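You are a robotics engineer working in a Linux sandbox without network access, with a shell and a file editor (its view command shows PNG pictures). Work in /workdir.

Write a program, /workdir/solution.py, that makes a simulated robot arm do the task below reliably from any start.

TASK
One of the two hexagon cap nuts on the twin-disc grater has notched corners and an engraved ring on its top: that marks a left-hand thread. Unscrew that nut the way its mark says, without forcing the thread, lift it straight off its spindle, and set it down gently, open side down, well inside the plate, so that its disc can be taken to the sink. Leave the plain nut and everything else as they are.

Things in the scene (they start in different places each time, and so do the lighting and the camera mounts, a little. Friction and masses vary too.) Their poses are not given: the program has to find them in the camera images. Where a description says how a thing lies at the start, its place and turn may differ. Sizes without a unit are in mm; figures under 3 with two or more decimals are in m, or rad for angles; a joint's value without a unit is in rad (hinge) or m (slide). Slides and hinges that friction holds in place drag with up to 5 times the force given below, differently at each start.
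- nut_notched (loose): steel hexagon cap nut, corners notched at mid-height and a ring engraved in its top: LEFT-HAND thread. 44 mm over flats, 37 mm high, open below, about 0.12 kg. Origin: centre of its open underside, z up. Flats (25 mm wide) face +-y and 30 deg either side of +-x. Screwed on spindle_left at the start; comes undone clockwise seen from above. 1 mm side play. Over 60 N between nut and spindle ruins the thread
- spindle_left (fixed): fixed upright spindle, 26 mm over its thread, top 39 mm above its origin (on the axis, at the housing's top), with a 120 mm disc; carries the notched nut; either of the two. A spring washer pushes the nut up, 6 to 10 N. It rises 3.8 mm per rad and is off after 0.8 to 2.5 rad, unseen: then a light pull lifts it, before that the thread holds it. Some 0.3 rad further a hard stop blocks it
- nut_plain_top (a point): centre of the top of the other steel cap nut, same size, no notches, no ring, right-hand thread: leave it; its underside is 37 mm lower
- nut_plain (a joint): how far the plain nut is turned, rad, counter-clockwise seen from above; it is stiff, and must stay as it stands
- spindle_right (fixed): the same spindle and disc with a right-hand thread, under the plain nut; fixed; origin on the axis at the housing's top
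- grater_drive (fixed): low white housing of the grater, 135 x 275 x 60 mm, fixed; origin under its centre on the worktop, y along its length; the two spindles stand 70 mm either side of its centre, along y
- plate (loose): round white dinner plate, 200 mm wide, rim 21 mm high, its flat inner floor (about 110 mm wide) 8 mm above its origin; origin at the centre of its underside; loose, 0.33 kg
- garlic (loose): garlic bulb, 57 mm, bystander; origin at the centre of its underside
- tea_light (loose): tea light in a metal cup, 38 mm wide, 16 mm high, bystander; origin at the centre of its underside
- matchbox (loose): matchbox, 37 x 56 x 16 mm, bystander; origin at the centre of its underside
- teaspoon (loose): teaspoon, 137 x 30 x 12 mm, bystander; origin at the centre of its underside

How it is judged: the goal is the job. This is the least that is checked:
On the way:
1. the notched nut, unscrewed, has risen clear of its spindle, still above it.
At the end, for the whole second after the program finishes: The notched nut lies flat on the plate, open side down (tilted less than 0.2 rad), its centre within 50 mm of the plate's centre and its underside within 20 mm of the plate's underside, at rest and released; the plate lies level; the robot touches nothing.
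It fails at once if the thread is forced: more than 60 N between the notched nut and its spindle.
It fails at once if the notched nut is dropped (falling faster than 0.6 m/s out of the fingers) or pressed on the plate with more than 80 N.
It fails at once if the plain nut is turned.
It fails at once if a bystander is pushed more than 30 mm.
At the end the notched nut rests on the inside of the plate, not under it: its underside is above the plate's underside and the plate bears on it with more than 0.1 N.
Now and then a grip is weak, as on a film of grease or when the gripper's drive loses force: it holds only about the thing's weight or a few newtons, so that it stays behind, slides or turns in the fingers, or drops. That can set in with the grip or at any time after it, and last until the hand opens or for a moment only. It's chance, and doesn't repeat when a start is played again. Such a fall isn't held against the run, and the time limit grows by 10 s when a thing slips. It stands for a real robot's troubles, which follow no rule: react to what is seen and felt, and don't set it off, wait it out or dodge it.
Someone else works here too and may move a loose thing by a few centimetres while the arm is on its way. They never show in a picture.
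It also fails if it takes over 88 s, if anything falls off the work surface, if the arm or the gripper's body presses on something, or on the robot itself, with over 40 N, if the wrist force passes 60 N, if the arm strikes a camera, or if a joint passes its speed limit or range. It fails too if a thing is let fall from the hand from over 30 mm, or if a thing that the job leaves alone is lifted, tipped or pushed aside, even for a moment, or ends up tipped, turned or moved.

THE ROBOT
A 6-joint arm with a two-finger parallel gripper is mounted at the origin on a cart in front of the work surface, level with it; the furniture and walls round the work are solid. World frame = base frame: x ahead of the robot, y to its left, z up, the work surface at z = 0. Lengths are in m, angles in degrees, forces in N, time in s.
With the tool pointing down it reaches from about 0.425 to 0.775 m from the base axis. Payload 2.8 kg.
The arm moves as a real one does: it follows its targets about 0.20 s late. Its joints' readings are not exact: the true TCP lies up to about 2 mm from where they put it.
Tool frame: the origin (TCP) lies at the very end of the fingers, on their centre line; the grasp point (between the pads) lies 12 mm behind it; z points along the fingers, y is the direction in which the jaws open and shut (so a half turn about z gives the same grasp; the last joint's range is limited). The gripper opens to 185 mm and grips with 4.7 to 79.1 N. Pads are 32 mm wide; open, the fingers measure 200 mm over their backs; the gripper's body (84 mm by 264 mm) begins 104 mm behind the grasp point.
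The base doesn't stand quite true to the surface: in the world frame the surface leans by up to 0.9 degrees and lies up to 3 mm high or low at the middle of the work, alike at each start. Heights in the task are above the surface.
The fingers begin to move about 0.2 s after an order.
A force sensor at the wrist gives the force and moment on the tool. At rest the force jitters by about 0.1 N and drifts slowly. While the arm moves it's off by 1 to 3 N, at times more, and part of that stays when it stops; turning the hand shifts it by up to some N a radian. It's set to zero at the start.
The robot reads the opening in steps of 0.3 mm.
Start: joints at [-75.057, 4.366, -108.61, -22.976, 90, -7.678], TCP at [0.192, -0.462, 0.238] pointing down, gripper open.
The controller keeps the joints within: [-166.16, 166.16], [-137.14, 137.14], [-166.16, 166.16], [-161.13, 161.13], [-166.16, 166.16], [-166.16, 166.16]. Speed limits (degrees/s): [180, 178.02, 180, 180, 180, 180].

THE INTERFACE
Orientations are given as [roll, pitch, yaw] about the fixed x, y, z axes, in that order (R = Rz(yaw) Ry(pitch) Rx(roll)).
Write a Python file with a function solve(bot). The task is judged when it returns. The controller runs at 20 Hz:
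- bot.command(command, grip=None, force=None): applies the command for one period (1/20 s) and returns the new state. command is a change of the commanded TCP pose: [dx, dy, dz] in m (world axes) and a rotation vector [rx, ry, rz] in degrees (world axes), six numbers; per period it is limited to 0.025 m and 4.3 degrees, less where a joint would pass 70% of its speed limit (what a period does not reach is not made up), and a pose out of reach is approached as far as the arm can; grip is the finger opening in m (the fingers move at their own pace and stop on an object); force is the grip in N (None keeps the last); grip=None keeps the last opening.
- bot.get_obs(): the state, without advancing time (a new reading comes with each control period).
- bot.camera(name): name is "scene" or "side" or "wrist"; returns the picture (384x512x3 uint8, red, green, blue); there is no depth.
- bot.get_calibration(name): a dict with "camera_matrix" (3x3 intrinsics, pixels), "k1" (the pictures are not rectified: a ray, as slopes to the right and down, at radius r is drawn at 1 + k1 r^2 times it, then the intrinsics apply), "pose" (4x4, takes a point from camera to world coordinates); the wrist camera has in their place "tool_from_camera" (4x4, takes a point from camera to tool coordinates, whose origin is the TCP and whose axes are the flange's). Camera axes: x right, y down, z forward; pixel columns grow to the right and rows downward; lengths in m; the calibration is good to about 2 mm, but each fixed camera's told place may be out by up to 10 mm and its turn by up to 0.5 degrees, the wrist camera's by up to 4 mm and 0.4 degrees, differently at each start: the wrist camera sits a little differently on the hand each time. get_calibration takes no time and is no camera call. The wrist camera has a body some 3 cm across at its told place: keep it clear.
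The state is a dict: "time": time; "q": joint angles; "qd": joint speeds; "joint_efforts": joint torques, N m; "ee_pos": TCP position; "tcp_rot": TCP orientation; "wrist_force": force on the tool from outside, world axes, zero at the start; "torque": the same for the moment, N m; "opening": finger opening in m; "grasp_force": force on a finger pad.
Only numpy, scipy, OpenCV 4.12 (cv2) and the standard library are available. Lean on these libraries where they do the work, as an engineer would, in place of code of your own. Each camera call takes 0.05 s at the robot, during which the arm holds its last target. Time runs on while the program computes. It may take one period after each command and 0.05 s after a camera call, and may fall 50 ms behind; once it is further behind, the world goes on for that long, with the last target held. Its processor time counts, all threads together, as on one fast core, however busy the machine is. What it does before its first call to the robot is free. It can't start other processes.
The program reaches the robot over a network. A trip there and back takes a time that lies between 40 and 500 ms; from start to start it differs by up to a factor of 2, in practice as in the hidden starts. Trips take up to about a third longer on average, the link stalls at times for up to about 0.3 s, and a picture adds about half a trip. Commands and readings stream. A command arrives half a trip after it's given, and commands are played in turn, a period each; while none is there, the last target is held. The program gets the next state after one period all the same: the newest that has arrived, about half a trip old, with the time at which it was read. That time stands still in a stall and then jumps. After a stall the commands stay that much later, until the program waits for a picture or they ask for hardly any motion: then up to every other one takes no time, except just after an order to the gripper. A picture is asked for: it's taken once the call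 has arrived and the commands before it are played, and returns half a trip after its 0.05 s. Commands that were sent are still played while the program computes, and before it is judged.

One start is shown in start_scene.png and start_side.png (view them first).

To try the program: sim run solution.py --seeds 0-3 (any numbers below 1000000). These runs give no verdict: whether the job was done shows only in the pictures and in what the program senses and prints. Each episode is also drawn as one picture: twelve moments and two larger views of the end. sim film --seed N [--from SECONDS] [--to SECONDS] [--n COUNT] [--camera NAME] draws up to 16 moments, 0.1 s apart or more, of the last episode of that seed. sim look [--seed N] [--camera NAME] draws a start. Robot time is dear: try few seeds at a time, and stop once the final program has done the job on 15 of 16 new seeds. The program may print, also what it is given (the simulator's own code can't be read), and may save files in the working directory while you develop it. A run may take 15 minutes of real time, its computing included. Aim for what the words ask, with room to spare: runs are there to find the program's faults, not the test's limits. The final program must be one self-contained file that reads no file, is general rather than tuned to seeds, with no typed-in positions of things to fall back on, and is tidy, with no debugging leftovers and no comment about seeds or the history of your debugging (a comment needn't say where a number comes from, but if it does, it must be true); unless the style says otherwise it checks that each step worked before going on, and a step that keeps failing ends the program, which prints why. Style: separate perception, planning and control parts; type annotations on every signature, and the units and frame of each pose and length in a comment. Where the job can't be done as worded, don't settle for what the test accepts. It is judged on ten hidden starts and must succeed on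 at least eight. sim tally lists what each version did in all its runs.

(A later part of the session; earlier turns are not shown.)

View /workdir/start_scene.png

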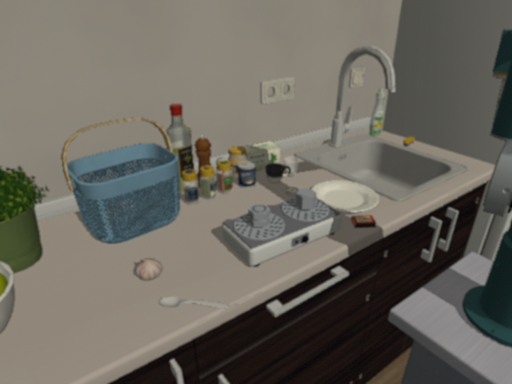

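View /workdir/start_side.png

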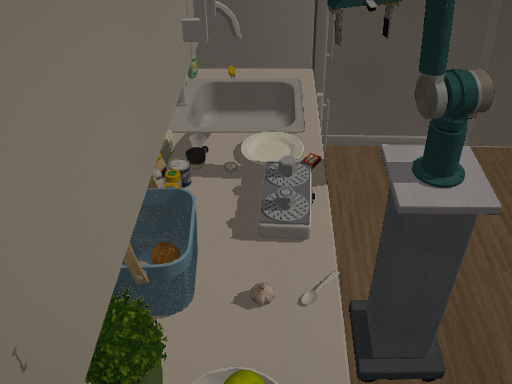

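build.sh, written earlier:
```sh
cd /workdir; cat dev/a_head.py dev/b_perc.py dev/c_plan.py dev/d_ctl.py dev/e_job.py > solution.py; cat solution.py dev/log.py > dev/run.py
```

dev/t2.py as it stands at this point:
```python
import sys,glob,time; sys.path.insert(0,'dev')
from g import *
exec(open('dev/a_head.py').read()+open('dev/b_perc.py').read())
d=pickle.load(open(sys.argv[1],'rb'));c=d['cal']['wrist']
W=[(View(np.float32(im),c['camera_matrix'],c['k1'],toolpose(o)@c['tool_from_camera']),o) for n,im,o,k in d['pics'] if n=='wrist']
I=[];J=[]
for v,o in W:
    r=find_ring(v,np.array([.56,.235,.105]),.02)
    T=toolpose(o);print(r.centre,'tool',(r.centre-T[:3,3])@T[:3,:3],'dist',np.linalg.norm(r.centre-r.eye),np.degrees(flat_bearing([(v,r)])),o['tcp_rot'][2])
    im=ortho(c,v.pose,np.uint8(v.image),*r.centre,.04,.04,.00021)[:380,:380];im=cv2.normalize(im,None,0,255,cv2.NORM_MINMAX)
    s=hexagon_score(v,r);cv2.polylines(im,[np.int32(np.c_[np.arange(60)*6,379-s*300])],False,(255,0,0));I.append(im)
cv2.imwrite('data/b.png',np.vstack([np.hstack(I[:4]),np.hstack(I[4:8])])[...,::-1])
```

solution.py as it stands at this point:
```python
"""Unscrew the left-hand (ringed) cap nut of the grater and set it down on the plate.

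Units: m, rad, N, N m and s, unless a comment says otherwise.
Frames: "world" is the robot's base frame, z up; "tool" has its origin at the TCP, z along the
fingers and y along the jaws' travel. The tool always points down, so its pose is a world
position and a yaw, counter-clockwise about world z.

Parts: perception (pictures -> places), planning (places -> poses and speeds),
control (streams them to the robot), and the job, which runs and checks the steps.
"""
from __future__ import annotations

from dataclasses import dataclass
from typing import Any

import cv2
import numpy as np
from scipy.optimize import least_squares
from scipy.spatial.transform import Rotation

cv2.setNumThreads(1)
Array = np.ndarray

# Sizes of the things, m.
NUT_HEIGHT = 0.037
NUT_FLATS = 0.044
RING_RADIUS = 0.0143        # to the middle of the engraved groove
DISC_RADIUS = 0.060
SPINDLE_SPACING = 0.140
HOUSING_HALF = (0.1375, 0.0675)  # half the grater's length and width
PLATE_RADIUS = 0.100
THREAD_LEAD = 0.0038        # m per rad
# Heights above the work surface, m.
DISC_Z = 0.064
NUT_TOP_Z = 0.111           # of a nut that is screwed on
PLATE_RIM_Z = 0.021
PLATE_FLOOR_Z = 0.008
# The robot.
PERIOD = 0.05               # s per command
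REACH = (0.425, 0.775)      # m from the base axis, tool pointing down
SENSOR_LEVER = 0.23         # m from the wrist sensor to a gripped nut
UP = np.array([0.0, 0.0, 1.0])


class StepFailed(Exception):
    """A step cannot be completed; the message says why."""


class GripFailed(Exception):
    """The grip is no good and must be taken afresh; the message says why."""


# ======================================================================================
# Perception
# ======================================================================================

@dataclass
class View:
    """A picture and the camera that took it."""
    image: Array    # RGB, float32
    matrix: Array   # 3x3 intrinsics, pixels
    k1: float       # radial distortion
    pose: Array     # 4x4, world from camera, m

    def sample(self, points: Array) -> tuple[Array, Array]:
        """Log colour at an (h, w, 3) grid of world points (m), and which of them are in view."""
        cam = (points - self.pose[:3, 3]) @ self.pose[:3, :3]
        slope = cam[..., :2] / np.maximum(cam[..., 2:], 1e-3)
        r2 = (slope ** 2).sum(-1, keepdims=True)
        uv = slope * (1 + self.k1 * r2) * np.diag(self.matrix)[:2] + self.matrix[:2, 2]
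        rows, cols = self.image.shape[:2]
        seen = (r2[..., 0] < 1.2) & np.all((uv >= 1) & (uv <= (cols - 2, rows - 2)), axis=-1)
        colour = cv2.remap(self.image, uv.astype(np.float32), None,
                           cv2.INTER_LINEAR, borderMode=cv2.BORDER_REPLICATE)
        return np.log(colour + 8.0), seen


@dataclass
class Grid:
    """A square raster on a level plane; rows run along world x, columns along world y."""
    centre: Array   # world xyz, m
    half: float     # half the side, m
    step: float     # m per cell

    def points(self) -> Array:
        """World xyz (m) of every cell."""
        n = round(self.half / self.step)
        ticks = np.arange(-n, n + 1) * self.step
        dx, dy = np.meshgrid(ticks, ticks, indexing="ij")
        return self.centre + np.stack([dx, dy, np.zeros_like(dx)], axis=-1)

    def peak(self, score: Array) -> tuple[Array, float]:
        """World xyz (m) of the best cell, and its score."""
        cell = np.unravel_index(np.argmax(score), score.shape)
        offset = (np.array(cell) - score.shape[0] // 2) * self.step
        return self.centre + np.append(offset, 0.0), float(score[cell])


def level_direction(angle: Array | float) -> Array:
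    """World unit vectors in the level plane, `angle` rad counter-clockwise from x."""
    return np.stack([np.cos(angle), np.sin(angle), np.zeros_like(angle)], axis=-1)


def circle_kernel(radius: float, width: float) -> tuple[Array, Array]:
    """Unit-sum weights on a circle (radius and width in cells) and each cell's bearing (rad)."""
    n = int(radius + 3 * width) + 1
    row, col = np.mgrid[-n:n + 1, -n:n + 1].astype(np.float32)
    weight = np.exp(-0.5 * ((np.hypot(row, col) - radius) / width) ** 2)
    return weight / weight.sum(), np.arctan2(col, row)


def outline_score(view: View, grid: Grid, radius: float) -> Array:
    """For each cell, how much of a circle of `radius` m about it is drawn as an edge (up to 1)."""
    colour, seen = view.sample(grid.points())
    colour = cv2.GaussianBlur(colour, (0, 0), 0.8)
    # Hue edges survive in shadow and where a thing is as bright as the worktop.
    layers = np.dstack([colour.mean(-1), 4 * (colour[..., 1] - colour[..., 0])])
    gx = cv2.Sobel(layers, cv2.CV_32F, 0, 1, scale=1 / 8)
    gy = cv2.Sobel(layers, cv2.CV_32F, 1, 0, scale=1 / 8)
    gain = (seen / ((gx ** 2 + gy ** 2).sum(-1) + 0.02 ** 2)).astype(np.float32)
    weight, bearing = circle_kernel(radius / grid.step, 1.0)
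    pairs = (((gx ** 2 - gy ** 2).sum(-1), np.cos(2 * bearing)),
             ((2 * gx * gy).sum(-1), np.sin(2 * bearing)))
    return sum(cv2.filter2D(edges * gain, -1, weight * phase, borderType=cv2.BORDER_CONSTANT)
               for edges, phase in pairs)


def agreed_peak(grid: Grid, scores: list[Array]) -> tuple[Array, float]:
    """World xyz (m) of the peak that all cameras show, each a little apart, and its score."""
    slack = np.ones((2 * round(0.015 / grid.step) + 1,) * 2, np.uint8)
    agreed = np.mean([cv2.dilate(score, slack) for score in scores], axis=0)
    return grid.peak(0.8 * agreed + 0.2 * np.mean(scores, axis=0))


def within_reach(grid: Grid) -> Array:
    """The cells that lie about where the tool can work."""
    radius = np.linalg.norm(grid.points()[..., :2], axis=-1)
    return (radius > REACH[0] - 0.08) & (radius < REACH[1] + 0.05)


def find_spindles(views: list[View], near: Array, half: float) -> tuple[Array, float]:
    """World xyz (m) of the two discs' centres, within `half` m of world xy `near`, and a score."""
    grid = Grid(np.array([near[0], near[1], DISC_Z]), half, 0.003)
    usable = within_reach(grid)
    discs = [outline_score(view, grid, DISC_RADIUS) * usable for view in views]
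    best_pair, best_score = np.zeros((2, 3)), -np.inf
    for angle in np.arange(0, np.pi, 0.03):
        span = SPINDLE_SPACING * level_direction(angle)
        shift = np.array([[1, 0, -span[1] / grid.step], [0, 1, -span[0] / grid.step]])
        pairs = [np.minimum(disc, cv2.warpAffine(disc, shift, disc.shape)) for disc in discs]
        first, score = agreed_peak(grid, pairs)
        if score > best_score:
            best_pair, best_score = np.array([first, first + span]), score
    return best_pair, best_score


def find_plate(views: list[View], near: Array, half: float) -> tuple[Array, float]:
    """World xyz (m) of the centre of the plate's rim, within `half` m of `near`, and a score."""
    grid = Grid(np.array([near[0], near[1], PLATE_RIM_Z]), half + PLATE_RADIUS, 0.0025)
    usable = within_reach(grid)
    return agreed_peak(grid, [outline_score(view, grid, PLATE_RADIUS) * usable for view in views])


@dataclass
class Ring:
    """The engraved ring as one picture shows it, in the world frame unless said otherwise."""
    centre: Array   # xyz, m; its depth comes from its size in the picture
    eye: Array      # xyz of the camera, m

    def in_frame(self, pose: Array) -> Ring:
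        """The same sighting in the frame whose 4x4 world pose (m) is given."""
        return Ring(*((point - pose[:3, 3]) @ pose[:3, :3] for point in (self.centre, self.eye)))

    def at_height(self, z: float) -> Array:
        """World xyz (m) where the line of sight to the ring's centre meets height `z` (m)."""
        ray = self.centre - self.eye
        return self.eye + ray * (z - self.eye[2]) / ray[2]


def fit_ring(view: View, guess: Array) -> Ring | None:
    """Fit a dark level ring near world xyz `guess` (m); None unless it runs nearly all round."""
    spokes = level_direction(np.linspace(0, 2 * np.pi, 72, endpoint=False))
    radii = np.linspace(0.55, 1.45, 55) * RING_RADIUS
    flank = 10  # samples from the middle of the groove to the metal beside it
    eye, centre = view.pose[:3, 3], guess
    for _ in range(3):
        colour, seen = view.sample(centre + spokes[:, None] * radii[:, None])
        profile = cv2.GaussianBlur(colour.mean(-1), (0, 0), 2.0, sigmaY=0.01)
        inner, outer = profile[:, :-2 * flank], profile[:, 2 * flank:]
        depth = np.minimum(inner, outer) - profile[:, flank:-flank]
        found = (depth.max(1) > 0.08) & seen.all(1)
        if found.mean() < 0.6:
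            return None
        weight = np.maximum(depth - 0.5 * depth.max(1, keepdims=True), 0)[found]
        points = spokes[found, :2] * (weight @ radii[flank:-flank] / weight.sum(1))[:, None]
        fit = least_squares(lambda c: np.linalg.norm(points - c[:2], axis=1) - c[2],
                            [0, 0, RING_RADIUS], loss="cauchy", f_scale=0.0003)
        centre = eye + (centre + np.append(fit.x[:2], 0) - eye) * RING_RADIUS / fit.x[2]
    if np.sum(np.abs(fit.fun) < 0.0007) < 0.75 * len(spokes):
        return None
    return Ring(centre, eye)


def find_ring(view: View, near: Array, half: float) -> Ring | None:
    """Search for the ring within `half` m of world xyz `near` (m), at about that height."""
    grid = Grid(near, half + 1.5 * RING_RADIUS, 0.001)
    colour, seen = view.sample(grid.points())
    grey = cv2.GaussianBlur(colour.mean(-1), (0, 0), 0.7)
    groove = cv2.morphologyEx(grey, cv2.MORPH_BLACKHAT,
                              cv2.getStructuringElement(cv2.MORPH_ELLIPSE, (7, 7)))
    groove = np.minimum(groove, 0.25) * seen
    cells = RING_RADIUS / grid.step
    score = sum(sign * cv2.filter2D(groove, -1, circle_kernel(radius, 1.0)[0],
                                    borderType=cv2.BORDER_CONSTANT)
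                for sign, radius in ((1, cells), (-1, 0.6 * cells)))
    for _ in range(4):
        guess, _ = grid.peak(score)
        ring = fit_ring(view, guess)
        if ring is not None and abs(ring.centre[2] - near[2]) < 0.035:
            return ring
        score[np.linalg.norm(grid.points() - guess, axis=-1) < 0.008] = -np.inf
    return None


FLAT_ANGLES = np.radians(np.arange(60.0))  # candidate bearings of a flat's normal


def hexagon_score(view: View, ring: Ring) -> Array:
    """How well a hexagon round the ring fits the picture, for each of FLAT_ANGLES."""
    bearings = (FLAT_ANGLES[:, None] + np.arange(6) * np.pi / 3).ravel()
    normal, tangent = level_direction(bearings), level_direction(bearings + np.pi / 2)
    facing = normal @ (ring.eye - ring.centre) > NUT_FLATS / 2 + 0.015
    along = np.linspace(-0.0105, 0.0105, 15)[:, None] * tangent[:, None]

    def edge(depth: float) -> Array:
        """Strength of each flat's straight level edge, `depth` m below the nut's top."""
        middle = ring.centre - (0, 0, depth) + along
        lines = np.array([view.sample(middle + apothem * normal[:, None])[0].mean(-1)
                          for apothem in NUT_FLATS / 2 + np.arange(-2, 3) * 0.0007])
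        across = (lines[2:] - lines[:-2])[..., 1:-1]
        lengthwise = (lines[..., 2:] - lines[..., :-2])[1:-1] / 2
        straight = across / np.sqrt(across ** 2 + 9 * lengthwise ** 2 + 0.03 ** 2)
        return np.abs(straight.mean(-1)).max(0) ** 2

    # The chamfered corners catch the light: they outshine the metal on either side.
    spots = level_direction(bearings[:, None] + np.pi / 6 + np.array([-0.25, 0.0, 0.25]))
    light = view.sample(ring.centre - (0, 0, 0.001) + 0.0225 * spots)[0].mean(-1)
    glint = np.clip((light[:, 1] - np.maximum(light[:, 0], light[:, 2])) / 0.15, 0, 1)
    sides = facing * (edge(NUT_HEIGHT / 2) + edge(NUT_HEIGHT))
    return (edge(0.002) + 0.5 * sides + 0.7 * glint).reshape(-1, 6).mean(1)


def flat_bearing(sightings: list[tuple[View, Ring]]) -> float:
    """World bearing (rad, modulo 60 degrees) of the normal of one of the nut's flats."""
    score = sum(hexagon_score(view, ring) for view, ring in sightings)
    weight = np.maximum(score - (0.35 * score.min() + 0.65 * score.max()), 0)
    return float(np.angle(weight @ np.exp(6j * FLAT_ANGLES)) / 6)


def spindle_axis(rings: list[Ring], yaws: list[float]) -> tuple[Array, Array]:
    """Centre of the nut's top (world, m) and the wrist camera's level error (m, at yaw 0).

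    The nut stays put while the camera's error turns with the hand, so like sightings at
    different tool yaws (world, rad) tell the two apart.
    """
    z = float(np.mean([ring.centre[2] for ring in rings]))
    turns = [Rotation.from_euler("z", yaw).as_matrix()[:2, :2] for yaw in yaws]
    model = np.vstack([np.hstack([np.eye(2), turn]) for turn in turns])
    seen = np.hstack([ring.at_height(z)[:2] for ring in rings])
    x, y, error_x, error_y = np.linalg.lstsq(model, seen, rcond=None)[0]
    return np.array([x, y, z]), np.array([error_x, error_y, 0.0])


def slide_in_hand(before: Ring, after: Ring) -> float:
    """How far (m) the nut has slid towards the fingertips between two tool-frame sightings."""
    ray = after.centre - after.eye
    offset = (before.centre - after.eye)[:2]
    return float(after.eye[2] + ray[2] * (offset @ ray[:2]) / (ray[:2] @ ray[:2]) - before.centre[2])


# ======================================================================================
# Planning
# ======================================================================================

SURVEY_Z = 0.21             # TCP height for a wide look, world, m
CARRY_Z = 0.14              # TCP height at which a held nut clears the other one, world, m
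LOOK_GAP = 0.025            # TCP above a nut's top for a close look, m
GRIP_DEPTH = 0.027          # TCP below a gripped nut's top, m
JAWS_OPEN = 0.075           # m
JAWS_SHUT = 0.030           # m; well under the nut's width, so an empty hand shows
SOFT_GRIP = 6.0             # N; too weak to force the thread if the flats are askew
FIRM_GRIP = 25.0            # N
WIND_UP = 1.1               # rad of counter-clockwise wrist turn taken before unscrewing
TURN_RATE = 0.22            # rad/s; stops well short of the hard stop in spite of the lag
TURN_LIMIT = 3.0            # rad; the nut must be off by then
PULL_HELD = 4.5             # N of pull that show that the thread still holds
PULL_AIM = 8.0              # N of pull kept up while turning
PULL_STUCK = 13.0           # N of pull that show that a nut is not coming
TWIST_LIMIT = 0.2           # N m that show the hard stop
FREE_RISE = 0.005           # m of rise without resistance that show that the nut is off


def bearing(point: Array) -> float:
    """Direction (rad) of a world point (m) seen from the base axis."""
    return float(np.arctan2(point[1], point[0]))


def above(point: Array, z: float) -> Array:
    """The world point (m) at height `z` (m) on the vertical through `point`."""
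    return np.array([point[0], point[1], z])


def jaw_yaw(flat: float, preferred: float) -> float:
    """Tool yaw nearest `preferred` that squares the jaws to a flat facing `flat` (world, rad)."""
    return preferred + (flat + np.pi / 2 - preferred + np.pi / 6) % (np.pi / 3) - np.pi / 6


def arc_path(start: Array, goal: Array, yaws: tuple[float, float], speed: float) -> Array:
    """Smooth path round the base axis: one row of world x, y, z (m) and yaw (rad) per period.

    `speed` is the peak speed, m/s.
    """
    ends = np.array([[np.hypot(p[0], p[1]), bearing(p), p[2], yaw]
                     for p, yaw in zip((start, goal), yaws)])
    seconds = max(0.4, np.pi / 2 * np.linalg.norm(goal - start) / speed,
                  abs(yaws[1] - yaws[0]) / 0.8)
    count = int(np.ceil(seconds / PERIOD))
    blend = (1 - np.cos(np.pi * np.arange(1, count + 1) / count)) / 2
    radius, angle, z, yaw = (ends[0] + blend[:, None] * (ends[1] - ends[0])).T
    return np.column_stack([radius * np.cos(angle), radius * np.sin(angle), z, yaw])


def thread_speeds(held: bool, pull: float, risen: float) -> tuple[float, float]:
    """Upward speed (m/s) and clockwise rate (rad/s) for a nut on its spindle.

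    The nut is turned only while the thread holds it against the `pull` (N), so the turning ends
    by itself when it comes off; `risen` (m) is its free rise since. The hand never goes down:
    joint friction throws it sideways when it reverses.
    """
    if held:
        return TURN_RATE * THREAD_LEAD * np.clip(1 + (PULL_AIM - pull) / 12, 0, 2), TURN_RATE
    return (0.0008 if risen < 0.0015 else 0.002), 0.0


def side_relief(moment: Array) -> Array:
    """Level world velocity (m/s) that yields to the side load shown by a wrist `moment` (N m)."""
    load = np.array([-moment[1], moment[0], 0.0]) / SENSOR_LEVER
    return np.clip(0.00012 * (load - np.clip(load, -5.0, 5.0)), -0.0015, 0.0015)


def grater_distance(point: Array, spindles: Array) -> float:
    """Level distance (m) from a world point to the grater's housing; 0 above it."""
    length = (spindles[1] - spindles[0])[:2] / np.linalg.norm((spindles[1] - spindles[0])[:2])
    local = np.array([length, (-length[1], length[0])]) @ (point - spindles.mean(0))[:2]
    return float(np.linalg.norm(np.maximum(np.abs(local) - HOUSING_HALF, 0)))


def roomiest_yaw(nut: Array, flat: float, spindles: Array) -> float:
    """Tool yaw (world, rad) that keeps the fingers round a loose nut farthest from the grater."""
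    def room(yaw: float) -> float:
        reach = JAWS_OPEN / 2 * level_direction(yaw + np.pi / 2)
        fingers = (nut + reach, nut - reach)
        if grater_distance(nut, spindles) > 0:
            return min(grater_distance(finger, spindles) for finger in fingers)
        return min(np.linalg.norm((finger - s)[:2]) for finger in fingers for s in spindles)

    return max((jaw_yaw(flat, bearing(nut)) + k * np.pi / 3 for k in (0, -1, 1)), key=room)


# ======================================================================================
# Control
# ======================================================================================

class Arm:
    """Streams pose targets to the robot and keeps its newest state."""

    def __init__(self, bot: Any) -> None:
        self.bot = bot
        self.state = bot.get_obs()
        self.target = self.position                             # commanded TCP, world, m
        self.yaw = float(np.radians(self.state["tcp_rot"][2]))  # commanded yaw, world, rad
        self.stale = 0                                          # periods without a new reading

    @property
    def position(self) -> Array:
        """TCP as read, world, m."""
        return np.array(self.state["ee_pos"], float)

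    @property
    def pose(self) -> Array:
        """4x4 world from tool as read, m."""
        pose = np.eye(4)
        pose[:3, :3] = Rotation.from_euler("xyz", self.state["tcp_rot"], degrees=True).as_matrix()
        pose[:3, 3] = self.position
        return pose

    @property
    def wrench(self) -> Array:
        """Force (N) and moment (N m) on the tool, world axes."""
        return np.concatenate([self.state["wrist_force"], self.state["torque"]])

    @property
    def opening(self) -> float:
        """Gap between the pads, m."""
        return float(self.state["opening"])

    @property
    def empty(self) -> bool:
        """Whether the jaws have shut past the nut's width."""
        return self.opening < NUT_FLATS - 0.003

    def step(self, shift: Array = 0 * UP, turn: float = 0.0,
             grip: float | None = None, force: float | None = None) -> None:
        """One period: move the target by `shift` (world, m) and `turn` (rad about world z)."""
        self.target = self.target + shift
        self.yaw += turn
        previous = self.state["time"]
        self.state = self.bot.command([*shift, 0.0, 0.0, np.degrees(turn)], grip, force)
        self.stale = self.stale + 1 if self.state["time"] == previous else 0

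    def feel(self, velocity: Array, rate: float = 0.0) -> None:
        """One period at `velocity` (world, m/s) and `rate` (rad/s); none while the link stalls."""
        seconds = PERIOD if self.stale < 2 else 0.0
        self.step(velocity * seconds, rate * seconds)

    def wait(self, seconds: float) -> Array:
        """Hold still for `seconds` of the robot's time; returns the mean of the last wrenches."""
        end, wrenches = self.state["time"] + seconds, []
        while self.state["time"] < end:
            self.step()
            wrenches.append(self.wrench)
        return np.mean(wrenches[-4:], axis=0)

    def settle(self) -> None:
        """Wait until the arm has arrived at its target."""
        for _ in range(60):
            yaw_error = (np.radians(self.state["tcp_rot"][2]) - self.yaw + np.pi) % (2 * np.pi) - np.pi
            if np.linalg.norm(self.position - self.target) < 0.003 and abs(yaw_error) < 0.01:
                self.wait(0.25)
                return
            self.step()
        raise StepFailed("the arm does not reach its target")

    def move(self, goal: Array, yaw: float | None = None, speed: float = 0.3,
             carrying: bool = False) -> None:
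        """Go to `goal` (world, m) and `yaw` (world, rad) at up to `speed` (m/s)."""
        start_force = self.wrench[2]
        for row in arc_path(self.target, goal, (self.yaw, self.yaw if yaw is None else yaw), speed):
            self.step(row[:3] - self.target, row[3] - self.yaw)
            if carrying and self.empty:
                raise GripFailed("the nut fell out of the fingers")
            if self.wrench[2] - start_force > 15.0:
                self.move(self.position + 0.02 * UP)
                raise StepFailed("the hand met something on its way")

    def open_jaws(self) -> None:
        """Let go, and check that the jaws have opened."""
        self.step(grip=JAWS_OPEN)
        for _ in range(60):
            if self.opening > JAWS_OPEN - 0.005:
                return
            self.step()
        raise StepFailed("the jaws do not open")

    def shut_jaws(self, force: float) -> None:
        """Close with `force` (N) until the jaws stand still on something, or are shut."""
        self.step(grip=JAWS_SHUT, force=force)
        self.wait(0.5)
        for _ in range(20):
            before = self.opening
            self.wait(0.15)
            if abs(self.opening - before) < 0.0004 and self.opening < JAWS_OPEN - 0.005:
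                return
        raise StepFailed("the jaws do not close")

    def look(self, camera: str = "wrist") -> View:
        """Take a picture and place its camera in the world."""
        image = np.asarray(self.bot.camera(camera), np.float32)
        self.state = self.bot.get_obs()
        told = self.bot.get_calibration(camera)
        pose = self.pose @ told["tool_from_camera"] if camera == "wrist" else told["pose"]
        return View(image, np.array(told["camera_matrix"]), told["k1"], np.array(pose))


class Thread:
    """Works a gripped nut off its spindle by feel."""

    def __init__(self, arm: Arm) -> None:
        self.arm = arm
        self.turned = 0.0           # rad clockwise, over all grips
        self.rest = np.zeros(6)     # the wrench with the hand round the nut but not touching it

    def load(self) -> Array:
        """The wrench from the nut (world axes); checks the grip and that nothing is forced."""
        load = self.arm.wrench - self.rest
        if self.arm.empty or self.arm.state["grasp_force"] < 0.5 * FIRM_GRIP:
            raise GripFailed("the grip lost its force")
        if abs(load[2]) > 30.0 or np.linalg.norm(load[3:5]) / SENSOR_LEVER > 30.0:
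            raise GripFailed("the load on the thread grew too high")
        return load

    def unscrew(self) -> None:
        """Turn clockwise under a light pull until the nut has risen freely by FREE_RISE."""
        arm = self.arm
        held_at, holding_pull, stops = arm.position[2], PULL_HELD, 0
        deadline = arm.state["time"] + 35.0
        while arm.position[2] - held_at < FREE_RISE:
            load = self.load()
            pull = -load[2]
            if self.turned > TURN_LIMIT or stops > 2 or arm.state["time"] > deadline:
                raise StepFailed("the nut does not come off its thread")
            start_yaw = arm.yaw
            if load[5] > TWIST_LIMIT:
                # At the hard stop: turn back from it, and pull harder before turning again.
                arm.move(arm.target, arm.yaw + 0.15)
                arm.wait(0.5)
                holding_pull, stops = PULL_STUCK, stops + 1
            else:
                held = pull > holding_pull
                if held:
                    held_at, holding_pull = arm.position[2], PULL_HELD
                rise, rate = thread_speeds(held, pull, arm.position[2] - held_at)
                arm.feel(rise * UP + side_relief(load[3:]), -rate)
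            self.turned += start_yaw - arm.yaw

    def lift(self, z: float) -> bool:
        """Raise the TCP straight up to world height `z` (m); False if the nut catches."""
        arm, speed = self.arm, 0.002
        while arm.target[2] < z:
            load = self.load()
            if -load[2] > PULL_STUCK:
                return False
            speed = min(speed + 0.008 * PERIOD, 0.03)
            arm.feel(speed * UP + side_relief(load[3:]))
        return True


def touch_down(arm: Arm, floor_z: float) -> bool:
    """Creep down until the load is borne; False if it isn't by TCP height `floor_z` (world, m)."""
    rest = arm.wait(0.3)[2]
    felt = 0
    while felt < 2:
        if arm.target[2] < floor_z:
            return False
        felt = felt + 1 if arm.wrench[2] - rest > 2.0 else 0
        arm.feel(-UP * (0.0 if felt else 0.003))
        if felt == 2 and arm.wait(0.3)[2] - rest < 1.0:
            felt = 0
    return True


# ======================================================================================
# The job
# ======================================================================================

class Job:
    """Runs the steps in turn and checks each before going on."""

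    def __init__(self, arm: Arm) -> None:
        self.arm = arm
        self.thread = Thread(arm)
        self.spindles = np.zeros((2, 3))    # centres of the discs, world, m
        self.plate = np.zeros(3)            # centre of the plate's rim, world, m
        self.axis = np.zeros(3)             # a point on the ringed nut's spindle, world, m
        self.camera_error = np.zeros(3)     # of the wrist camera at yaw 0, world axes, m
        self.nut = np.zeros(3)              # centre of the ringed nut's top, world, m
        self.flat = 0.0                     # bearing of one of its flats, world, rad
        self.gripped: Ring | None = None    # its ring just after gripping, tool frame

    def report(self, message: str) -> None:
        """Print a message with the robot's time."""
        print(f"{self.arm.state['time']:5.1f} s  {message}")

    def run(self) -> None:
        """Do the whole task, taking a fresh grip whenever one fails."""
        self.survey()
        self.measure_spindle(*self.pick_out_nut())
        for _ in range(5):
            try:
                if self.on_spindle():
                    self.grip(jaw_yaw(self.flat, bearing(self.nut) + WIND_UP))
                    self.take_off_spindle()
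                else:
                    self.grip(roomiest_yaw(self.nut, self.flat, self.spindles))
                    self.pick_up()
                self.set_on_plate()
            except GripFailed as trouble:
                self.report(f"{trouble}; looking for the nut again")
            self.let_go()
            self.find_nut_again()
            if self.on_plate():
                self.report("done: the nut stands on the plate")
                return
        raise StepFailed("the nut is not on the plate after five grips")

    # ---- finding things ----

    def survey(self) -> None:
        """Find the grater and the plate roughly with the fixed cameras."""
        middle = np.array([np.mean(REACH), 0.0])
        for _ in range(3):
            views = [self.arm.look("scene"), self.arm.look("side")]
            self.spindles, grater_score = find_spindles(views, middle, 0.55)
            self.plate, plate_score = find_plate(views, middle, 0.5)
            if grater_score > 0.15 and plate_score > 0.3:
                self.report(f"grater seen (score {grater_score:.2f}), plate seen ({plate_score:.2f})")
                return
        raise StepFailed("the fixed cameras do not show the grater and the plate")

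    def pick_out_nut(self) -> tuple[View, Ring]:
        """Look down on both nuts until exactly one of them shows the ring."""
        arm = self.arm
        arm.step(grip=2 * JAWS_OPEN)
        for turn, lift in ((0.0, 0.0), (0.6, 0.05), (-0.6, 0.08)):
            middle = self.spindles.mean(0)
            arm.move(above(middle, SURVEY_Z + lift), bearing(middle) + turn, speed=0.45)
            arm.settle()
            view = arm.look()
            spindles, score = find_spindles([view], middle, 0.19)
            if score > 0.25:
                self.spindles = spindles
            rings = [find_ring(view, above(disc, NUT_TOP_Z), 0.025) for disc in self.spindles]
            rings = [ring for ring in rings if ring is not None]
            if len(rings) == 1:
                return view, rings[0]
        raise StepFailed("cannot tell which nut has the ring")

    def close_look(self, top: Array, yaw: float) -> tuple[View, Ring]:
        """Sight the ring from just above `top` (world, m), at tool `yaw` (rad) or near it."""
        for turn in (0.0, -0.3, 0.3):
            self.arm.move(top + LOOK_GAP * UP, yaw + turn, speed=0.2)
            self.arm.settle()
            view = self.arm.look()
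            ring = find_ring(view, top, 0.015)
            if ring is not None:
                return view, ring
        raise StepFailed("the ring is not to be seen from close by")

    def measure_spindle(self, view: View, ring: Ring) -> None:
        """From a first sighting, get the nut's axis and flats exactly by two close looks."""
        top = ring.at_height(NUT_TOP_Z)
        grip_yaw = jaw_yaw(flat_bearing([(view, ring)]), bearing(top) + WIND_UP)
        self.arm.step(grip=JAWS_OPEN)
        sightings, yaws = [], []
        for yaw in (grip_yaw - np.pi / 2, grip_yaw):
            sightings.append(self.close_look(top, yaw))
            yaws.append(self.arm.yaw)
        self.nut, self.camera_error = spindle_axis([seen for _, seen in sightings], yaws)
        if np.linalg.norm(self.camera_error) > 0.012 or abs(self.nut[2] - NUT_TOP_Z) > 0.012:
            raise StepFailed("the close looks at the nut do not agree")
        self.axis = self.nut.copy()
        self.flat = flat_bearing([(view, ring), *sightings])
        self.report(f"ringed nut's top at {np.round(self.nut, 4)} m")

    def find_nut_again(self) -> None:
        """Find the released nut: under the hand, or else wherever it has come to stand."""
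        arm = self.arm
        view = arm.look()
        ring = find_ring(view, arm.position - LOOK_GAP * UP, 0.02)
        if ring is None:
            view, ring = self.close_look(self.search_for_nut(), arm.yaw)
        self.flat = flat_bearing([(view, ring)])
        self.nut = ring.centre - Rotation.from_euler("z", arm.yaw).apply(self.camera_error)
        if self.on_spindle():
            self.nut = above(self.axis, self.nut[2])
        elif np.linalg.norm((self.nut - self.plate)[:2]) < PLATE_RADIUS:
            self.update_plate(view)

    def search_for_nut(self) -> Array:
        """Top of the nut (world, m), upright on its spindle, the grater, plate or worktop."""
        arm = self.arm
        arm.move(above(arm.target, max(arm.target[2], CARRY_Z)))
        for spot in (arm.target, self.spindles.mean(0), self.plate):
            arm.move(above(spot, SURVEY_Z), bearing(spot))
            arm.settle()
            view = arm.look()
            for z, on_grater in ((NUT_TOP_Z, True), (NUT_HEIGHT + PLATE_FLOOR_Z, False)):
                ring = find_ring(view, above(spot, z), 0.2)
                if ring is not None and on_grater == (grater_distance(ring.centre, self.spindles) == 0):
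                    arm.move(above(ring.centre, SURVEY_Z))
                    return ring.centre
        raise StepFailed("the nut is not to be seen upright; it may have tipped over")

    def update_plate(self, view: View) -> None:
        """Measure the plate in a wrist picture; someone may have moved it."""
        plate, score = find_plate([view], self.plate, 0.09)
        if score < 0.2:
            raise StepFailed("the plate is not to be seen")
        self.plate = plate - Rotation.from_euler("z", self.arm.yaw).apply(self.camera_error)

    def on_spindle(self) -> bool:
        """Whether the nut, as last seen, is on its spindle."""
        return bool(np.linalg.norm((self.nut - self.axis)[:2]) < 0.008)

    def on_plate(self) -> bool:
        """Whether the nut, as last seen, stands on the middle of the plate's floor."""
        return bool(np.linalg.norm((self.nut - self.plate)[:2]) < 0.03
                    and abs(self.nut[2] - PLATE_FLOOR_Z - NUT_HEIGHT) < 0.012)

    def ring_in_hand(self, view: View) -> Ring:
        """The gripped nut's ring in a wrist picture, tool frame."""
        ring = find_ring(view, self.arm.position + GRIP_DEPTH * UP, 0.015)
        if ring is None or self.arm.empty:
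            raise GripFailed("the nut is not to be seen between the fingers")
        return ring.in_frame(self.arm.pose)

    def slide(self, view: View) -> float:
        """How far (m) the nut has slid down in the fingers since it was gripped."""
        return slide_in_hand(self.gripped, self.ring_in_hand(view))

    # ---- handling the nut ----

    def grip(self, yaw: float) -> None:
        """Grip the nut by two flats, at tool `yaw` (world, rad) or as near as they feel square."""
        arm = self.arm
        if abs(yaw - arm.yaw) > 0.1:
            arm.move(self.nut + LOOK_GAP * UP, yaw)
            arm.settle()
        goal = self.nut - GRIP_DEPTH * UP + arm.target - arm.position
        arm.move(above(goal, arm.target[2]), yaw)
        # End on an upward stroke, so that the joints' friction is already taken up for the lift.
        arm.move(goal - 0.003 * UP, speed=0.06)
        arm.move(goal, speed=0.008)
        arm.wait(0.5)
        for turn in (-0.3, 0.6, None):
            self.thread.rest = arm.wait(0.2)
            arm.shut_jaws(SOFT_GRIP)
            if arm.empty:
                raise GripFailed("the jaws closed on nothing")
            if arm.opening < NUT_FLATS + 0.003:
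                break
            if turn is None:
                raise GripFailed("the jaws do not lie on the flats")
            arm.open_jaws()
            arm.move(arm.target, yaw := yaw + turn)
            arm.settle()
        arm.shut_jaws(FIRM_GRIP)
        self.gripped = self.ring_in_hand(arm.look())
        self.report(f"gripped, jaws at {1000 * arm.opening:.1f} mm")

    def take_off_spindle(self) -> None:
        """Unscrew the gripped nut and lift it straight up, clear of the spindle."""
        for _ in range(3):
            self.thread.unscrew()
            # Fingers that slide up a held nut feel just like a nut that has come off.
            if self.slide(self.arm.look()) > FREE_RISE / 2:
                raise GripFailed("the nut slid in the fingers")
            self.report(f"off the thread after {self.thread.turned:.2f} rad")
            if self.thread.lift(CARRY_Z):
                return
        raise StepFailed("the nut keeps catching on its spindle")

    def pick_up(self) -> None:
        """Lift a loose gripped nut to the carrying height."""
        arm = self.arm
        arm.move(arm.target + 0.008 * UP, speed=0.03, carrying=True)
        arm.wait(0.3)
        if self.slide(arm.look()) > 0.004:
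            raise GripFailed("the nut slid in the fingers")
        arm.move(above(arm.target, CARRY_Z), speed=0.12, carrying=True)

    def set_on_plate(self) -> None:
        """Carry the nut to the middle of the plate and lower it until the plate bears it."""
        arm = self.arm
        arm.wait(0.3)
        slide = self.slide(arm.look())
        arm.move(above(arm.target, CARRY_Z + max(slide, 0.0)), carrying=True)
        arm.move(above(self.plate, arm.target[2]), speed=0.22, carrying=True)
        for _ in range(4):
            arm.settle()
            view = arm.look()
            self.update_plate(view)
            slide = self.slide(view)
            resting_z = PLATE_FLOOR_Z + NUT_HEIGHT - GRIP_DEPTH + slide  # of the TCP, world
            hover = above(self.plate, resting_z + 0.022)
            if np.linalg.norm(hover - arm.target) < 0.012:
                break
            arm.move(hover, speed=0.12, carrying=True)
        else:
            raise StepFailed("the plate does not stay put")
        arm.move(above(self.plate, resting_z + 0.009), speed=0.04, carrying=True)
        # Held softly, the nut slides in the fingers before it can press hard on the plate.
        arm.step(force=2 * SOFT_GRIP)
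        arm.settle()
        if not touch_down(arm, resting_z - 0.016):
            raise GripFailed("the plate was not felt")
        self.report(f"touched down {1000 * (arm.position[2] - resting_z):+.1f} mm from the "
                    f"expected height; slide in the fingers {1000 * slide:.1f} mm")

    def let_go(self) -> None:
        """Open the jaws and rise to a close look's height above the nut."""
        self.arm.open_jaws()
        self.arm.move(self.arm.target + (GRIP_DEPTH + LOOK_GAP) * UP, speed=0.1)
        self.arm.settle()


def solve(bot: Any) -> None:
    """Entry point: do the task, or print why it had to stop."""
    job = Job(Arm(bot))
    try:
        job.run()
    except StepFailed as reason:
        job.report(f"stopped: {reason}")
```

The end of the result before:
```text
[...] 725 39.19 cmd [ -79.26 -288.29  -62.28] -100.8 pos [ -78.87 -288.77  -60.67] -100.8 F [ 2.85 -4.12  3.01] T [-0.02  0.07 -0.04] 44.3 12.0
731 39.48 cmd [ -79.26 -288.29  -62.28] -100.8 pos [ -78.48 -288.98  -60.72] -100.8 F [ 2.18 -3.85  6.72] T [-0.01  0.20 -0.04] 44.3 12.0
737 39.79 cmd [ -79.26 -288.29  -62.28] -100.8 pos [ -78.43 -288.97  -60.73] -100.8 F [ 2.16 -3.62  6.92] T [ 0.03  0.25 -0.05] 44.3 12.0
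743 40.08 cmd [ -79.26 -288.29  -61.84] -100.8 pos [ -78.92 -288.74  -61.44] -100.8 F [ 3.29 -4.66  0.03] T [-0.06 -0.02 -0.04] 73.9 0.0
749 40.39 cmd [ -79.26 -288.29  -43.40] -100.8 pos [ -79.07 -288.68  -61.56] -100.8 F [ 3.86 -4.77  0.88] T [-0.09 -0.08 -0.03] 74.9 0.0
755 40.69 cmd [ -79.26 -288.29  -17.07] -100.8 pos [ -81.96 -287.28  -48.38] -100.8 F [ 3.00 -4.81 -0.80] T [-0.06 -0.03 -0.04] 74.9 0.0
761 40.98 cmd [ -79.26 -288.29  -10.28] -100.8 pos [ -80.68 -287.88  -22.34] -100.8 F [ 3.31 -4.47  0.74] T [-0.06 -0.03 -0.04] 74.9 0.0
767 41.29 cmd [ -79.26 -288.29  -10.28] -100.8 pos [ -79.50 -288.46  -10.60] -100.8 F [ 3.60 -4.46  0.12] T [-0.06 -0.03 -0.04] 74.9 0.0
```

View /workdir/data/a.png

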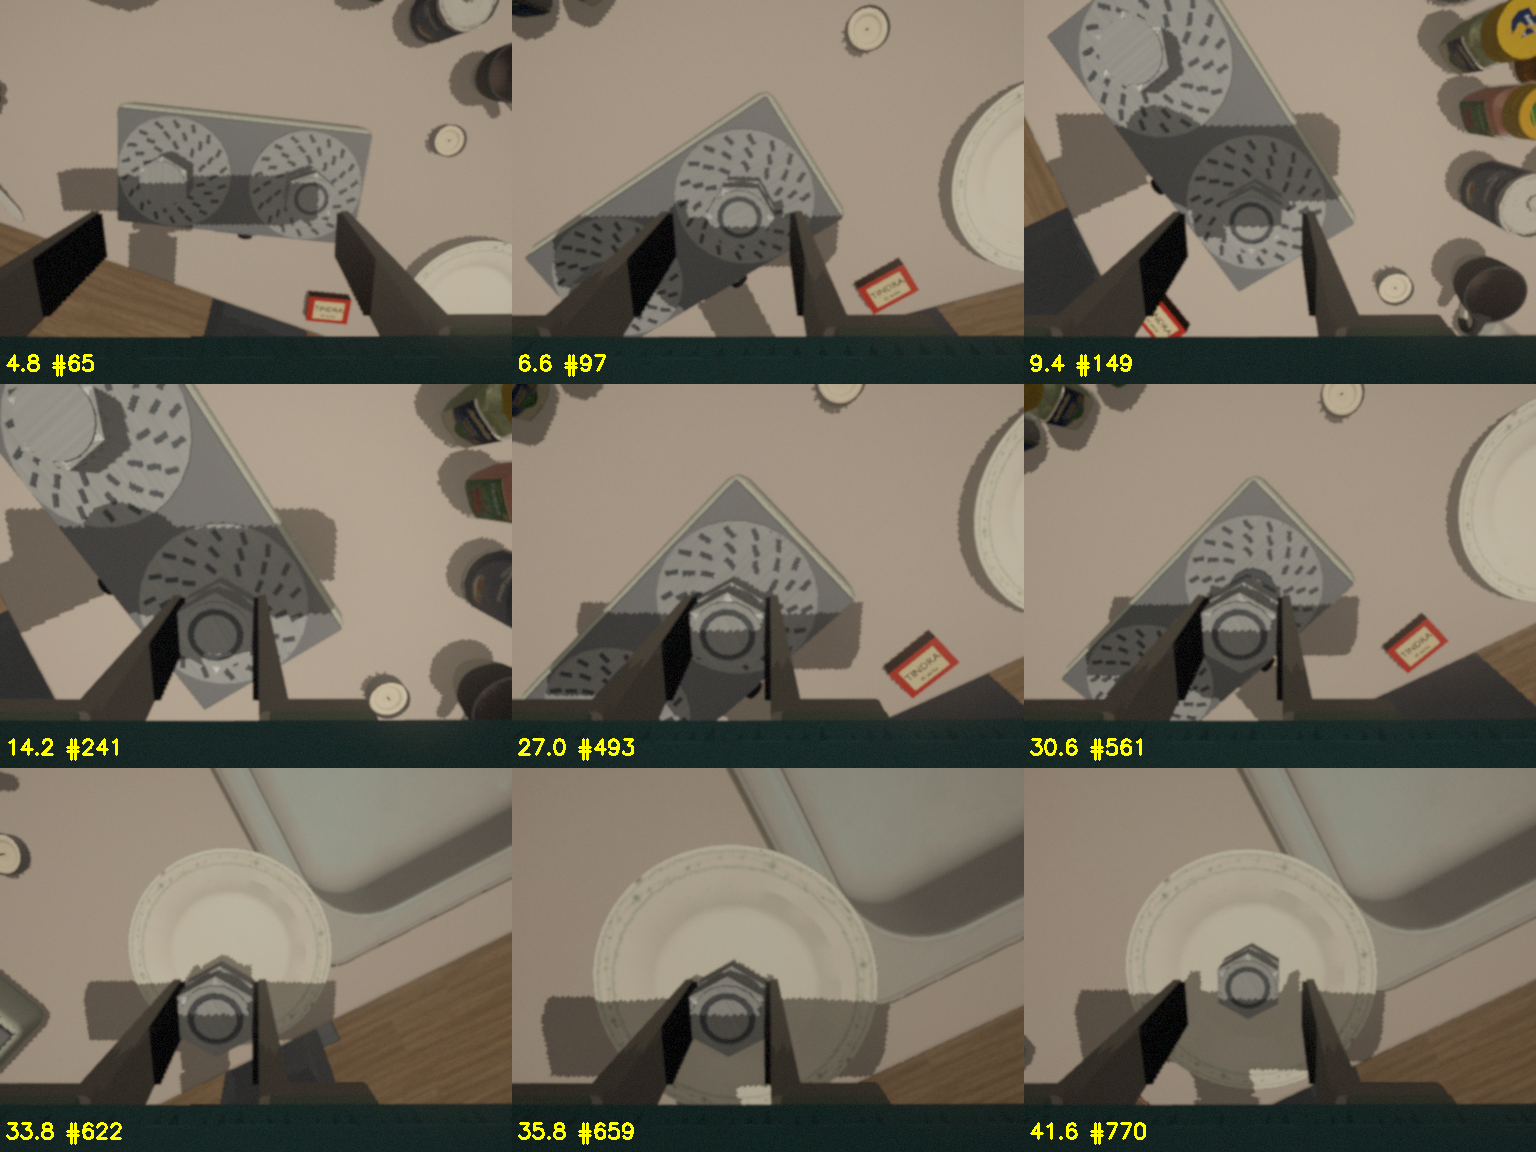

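```bash
cd /workdir; python3 - <<'E'
def sub(f,pairs):
    s=open(f).read()
    for a,b in pairs:
        assert s.count(a)==1,(f,a)
        s=s.replace(a,b)
    open(f,'w').write(s)
sub('dev/a_head.py',[('''PLATE_RIM_Z =''','''SPINDLE_TOP_Z = 0.099
PLATE_RIM_Z =''')])
sub('dev/c_plan.py',[('''JAWS_OPEN = 0.075           # m
''','''JAWS_WIDE = 0.180           # m; fingers out of the camera's way
JAWS_OPEN = 0.075           # m
''')])
s=open('dev/d_ctl.py').read()
a=s.index('    def load(self)');b=s.index('def touch_down')
s=s[:a]+'''    def load(self) -> Array:
        """The wrench from the nut (N, N m, world axes)."""
        return self.arm.wrench - self.rest

    def trouble(self) -> str | None:
        """What, if anything, is wrong with the grip or the load on the spindle."""
        load = self.load()
        if self.arm.empty or self.arm.state["grasp_force"] < 0.5 * FIRM_GRIP:
            return "the grip lost its force"
        if abs(load[2]) > LOAD_LIMIT or np.linalg.norm(load[3:5]) / SENSOR_LEVER > LOAD_LIMIT:
            return "the load on the spindle grew too high"
        return None

    def unscrew(self) -> None:
        """Turn clockwise under a light pull until the nut has risen freely by FREE_RISE."""
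        arm = self.arm
        held_at, holding_pull, stops = arm.position[2], PULL_HELD, 0
        deadline = arm.state["time"] + 35.0
        while arm.position[2] - held_at < FREE_RISE:
            if trouble := self.trouble():
                raise GripFailed(trouble)
            if self.turned > TURN_LIMIT or stops > 2 or arm.state["time"] > deadline:
                raise StepFailed("the nut does not come off its thread")
            load, start_yaw = self.load(), arm.yaw
            if load[5] > TWIST_LIMIT:
                # At the hard stop: turn back from it, and pull harder before turning again.
                for _ in range(10):
                    arm.step(turn=0.015)
                arm.wait(0.5)
                holding_pull, stops = PULL_STUCK, stops + 1
            else:
                held = -load[2] > holding_pull
                if held:
                    held_at, holding_pull = arm.position[2], PULL_HELD
                rise, rate = thread_speeds(held, -load[2], arm.position[2] - held_at)
                arm.feel(rise * UP + side_relief(load[3:]), -rate)
            self.turned += start_yaw - arm.yaw

    def lift(self) -> bool:
        """Raise the unscrewed nut straight up to the carrying height; False if it catches."""
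        arm, speed = self.arm, 0.002
        start_z = arm.target[2]
        while arm.target[2] < CARRY_Z:
            if arm.empty:
                raise GripFailed("the nut stayed behind")
            underside = arm.target[2] + GRIP_DEPTH - NUT_HEIGHT
            if underside < SPINDLE_TOP_Z - 0.003 and (trouble := self.trouble()):
                # The spindle still guides the nut, so it can be put back for a fresh grip.
                while arm.target[2] > start_z and self.load()[2] < 5.0:
                    arm.feel(-0.01 * UP)
                arm.wait(0.4)
                raise GripFailed(trouble)
            load = self.load()
            if -load[2] > PULL_STUCK:
                return False
            speed = min(speed + 0.008 * PERIOD, 0.03)
            arm.feel(speed * UP + side_relief(load[3:]))
        return True


'''+s[b:]
s=s.replace('''            yaw_error = (np.radians(self.state["tcp_rot"][2]) - self.yaw + np.pi) % (2 * np.pi) - np.pi
''','''            yaw_error = np.sin(np.radians(self.state["tcp_rot"][2]) - self.yaw)
''')
open('dev/d_ctl.py','w').write(s)
sub('dev/c_plan.py',[('''TWIST_LIMIT =''','''LOAD_LIMIT = 30.0           # N on the spindle at which the nut is let go
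TWIST_LIMIT =''')])
sub('dev/b_perc.py',[('''    return float(after.eye[2] + ray[2] * (offset @ ray[:2]) / (ray[:2] @ ray[:2]) - before.centre[2])
''','''    share = (offset @ ray[:2]) / (ray[:2] @ ray[:2])
    return float(after.eye[2] + share * ray[2] - before.centre[2])
''')])
s=open('dev/e_job.py').read()
a=s.index('    def find_nut_again');b=s.index('    def update_plate')
s=s[:a]+'''    def find_nut_again(self) -> None:
        """Find the released nut: under the hand, or else wherever it has come to stand."""
        arm = self.arm
        view = arm.look()
        ring = (find_ring(view, arm.position - LOOK_GAP * UP, 0.02)
                or find_ring(view, self.axis, 0.01))
        if ring is None:
            view, ring = self.close_look(self.search_for_nut(), arm.yaw)
        self.flat = flat_bearing([(view, ring)])
        self.nut = self.corrected(ring.centre)
        if self.on_spindle():
            self.nut = above(self.axis, self.nut[2])
        elif np.linalg.norm((self.nut - self.plate)[:2]) < PLATE_RADIUS:
            self.update_plate(view)

    def search_for_nut(self) -> Array:
        """Go above the nut, upright on the grater, plate or worktop; returns its top (world, m)."""
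        arm = self.arm
        arm.move(above(arm.target, max(arm.target[2], CARRY_Z)))
        arm.step(grip=JAWS_WIDE)
        for spot in (arm.target, self.plate, self.spindles.mean(0)):
            arm.move(above(spot, SURVEY_Z), bearing(spot))
            arm.settle()
            view = arm.look()
            for z in (NUT_TOP_Z, NUT_HEIGHT + PLATE_FLOOR_Z / 2):
                ring = find_ring(view, above(spot, z), 0.2)
                if ring is not None and can_be_nut_top(ring.centre, self.spindles):
                    arm.step(grip=JAWS_OPEN)
                    arm.move(above(ring.centre, CARRY_Z))
                    return ring.centre
        raise StepFailed("the nut is not to be seen upright; it may have tipped over")

    def corrected(self, point: Array) -> Array:
        """A world point (m) just seen by the wrist camera, less the camera's error."""
        return point - Rotation.from_euler("z", self.arm.yaw).apply(self.camera_error)

'''+s[b:]
a=s.index('    def ring_in_hand');b=s.index('    # ---- handling')
s=s[:a]+'''    def ring_in_hand(self, view: View) -> Ring | None:
        """The gripped nut's ring in a wrist picture, tool frame."""
        if self.arm.empty:
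            raise GripFailed("the fingers are empty")
        ring = find_ring(view, self.arm.position + (GRIP_DEPTH - self.slide) * UP, 0.015)
        return None if ring is None else ring.in_frame(self.arm.pose)

    def update_slide(self, view: View) -> bool:
        """Measure how far the nut has slid in the fingers; False if the picture doesn't tell."""
        ring = self.ring_in_hand(view)
        if ring is not None:
            self.slide = slide_in_hand(self.gripped, ring)
        return ring is not None

    def check_nut_came_along(self) -> None:
        """After a short rise: fingers that slide up a nut feel just like a nut that has lifted."""
        if not self.update_slide(self.arm.look()) or self.slide > FREE_RISE / 2:
            raise GripFailed("the nut slid in the fingers")

'''+s[b:]
open('dev/e_job.py','w').write(s)
sub('dev/c_plan.py',[('''def roomiest_yaw''','''def can_be_nut_top(point: Array, spindles: Array) -> bool:
    """Whether a world point (m) is a nut's height above what lies beneath it."""
    support = DISC_Z if grater_distance(point, spindles) == 0 else 0.0
    return bool(-0.012 < point[2] - NUT_HEIGHT - support < 0.035)


def roomiest_yaw''')])
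sub('dev/e_job.py',[
('''tool frame

    def report''','''tool frame
        self.slide = 0.0                    # how far it has slid down in the fingers since, m

    def report'''),
('grip=2 * JAWS_OPEN','grip=JAWS_WIDE'),
('''                self.report(f"grater seen (score {grater_score:.2f}), plate seen ({plate_score:.2f})")
''','''                self.report(f"grater and plate seen, scores {grater_score:.2f}, {plate_score:.2f}")
'''),
('self.plate = plate - Rotation.from_euler("z", self.arm.yaw).apply(self.camera_error)','self.plate = self.corrected(plate)'),
('''        self.gripped = self.ring_in_hand(arm.look())
''','''        self.slide = 0.0
        self.gripped = self.ring_in_hand(arm.look())
        if self.gripped is None:
            raise GripFailed("the ring is not to be seen between the fingers")
'''),
('''            # Fingers that slide up a held nut feel just like a nut that has come off.
            if self.slide(self.arm.look()) > FREE_RISE / 2:
                raise GripFailed("the nut slid in the fingers")
''','''            self.check_nut_came_along()
'''),
('lift(CARRY_Z)','lift()'),
('''        arm.move(arm.target + 0.008 * UP, speed=0.03, carrying=True)
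        arm.wait(0.3)
        if self.slide(arm.look()) > 0.004:
            raise GripFailed("the nut slid in the fingers")
''','''        arm.move(arm.target + FREE_RISE * UP, speed=0.02, carrying=True)
        arm.settle()
        self.check_nut_came_along()
'''),
('''        slide = self.slide(arm.look())
        arm.move(above(arm.target, CARRY_Z + max(slide, 0.0)), carrying=True)
''','''        self.update_slide(arm.look())
        if self.slide > 0.003:
            arm.move(arm.target + self.slide * UP, speed=0.05, carrying=True)
'''),
('''            slide = self.slide(view)
            resting_z = PLATE_FLOOR_Z + NUT_HEIGHT - GRIP_DEPTH + slide  # of the TCP, world
            hover = above(self.plate, resting_z + 0.022)
''','''            self.update_slide(view)
            resting_z = PLATE_FLOOR_Z + NUT_HEIGHT - GRIP_DEPTH + self.slide  # of the TCP, world
            hover = above(self.plate, resting_z + 0.025)
'''),
('resting_z + 0.009','resting_z + 0.013'),
('{1000 * slide:.1f}','{1000 * self.slide:.1f}'),
('''        for turn in (-0.3, 0.6, None):
            self.thread.rest = arm.wait(0.2)
            arm.shut_jaws(SOFT_GRIP)
            if arm.empty:
                raise GripFailed("the jaws closed on nothing")
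            if arm.opening < NUT_FLATS + 0.003:
                break
            if turn is None:
                raise GripFailed("the jaws do not lie on the flats")
            arm.open_jaws()
            arm.move(arm.target, yaw := yaw + turn)
            arm.settle()
''','''        for turn in (0.0, -0.3, 0.3, 0.52):
            if turn:
                arm.open_jaws()
                arm.move(goal, yaw + turn)
                arm.settle()
            self.thread.rest = arm.wait(0.2)
            arm.shut_jaws(SOFT_GRIP)
            if arm.opening < NUT_FLATS + 0.003:
                break
        else:
            raise GripFailed("the jaws do not lie on the flats")
'''),
])
E
sh dev/build.sh; awk 'length>100{print FILENAME": "FNR}' solution.py; sim run dev/run.py --seeds 2-7
```

```text
seed 2: ran (43.79 s, 1.35 s of it while the program computed)
  peaks (forces smoothed over 0.04 s; joint_speed as a share of its limit): {'wrist_N': 12.6, 'joint_speed': 0.39}; upsets: ['plate was moved 19 mm at 31.5 s']
  printed:
      0.2 s  grater and plate seen, scores 0.38, 0.67
      9.2 s  ringed nut's top at [0.5132 0.1026 0.1097] m
     13.9 s  gripped, jaws at 44.0 mm
     26.6 s  off the thread after 1.66 rad
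     40.6 s  touched down +3.1 mm from the expected height; slide in the fingers -0.4 mm
     42.4 s  done: the nut stands on the plate
    /workdir/data/run_-128.280_660.064.pkl
seed 3: ran (56.83 s, 1.11 s of it while the program computed)
  peaks (forces smoothed over 0.04 s; joint_speed as a share of its limit): {'wrist_N': 13.39, 'joint_speed': 0.39}; upsets: ['plate was moved 25 mm at 2.7 s']
  printed:
      0.3 s  grater and plate seen, scores 0.30, 0.71
      9.6 s  ringed nut's top at [0.5092 0.3512 0.1098] m
     14.5 s  gripped, jaws at 44.0 mm
     18.9 s  the nut slid in the fingers; looking for the nut again
     25.8 s  gripped, jaws at 44.0 mm
     38.3 s  off the thread after 1.63 rad
     53.5 s  touched down +4.8 mm from the expected height; slide in the fingers 0.0 mm
     55.4 s  done: the nut stands on the plate
    /workdir/data/run_-117.440_672.681.pkl
seed 4: ran (53.06 s, 1.27 s of it while the program computed)
  peaks (forces smoothed over 0.04 s; joint_speed as a share of its limit): {'wrist_N': 13.31, 'joint_speed': 0.39}
  printed:
      0.3 s  grater and plate seen, scores 0.42, 0.80
      9.2 s  ringed nut's top at [0.4889 0.2846 0.1054] m
     14.2 s  gripped, jaws at 44.0 mm
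     14.2 s  the grip lost its force; looking for the nut again
     20.9 s  gripped, jaws at 44.0 mm
     33.5 s  off the thread after 1.68 rad
     49.6 s  touched down +0.4 mm from the expected height; slide in the fingers 0.0 mm
     51.5 s  done: the nut stands on the plate
    /workdir/data/run_-111.425_682.405.pkl
seed 5: ran (40.88 s, 0.95 s of it while the program computed)
  peaks (forces smoothed over 0.04 s; joint_speed as a share of its limit): {'wrist_N': 13.57, 'joint_speed': 0.39}
  printed:
      0.2 s  grater and plate seen, scores 0.44, 0.79
      9.1 s  ringed nut's top at [0.5576 0.1302 0.1116] m
     13.9 s  gripped, jaws at 44.0 mm
     23.2 s  off the thread after 0.84 rad
     37.5 s  touched down +1.5 mm from the expected height; slide in the fingers -0.0 mm
     39.5 s  done: the nut stands on the plate
    /workdir/data/run_-113.506_687.286.pkl
seed 6: ran (46.5 s, 1.07 s of it while the program computed)
  peaks (forces smoothed over 0.04 s; joint_speed as a share of its limit): {'wrist_N': 13.49, 'joint_speed': 0.39}
  printed:
      0.2 s  grater and plate seen, scores 0.42, 0.75
      9.3 s  ringed nut's top at [0.5499 0.2149 0.1101] m
     14.2 s  gripped, jaws at 44.0 mm
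     30.0 s  off the thread after 2.27 rad
     43.0 s  touched down +6.4 mm from the expected height; slide in the fingers -0.2 mm
     45.1 s  done: the nut stands on the plate
    /workdir/data/run_-103.728_688.552.pkl
seed 7: ran (44.27 s, 0.61 s of it while the program computed)
  peaks (forces smoothed over 0.04 s; joint_speed as a share of its limit): {'wrist_N': 12.35, 'joint_speed': 0.39}
  printed:
      0.2 s  grater and plate seen, scores 0.40, 0.72
      9.2 s  ringed nut's top at [0.4909 0.1255 0.1088] m
     14.0 s  gripped, jaws at 44.0 mm
     27.8 s  off the thread after 1.96 rad
     41.0 s  touched down +2.5 mm from the expected height; slide in the fingers 0.3 mm
     42.9 s  done: the nut stands on the plate
    /workdir/data/run_-137.303_667.025.pkl
seed 2 drawn, picture: /workdir/pics/film_14_2.png
seed 3 drawn, picture: /workdir/pics/film_14_3.png
seed 4 drawn, picture: /workdir/pics/film_14_4.png
seed 5 drawn, picture: /workdir/pics/film_14_5.png
seed 6 drawn, picture: /workdir/pics/film_14_6.png
seed 7 drawn, picture: /workdir/pics/film_14_7.png
6 run
```

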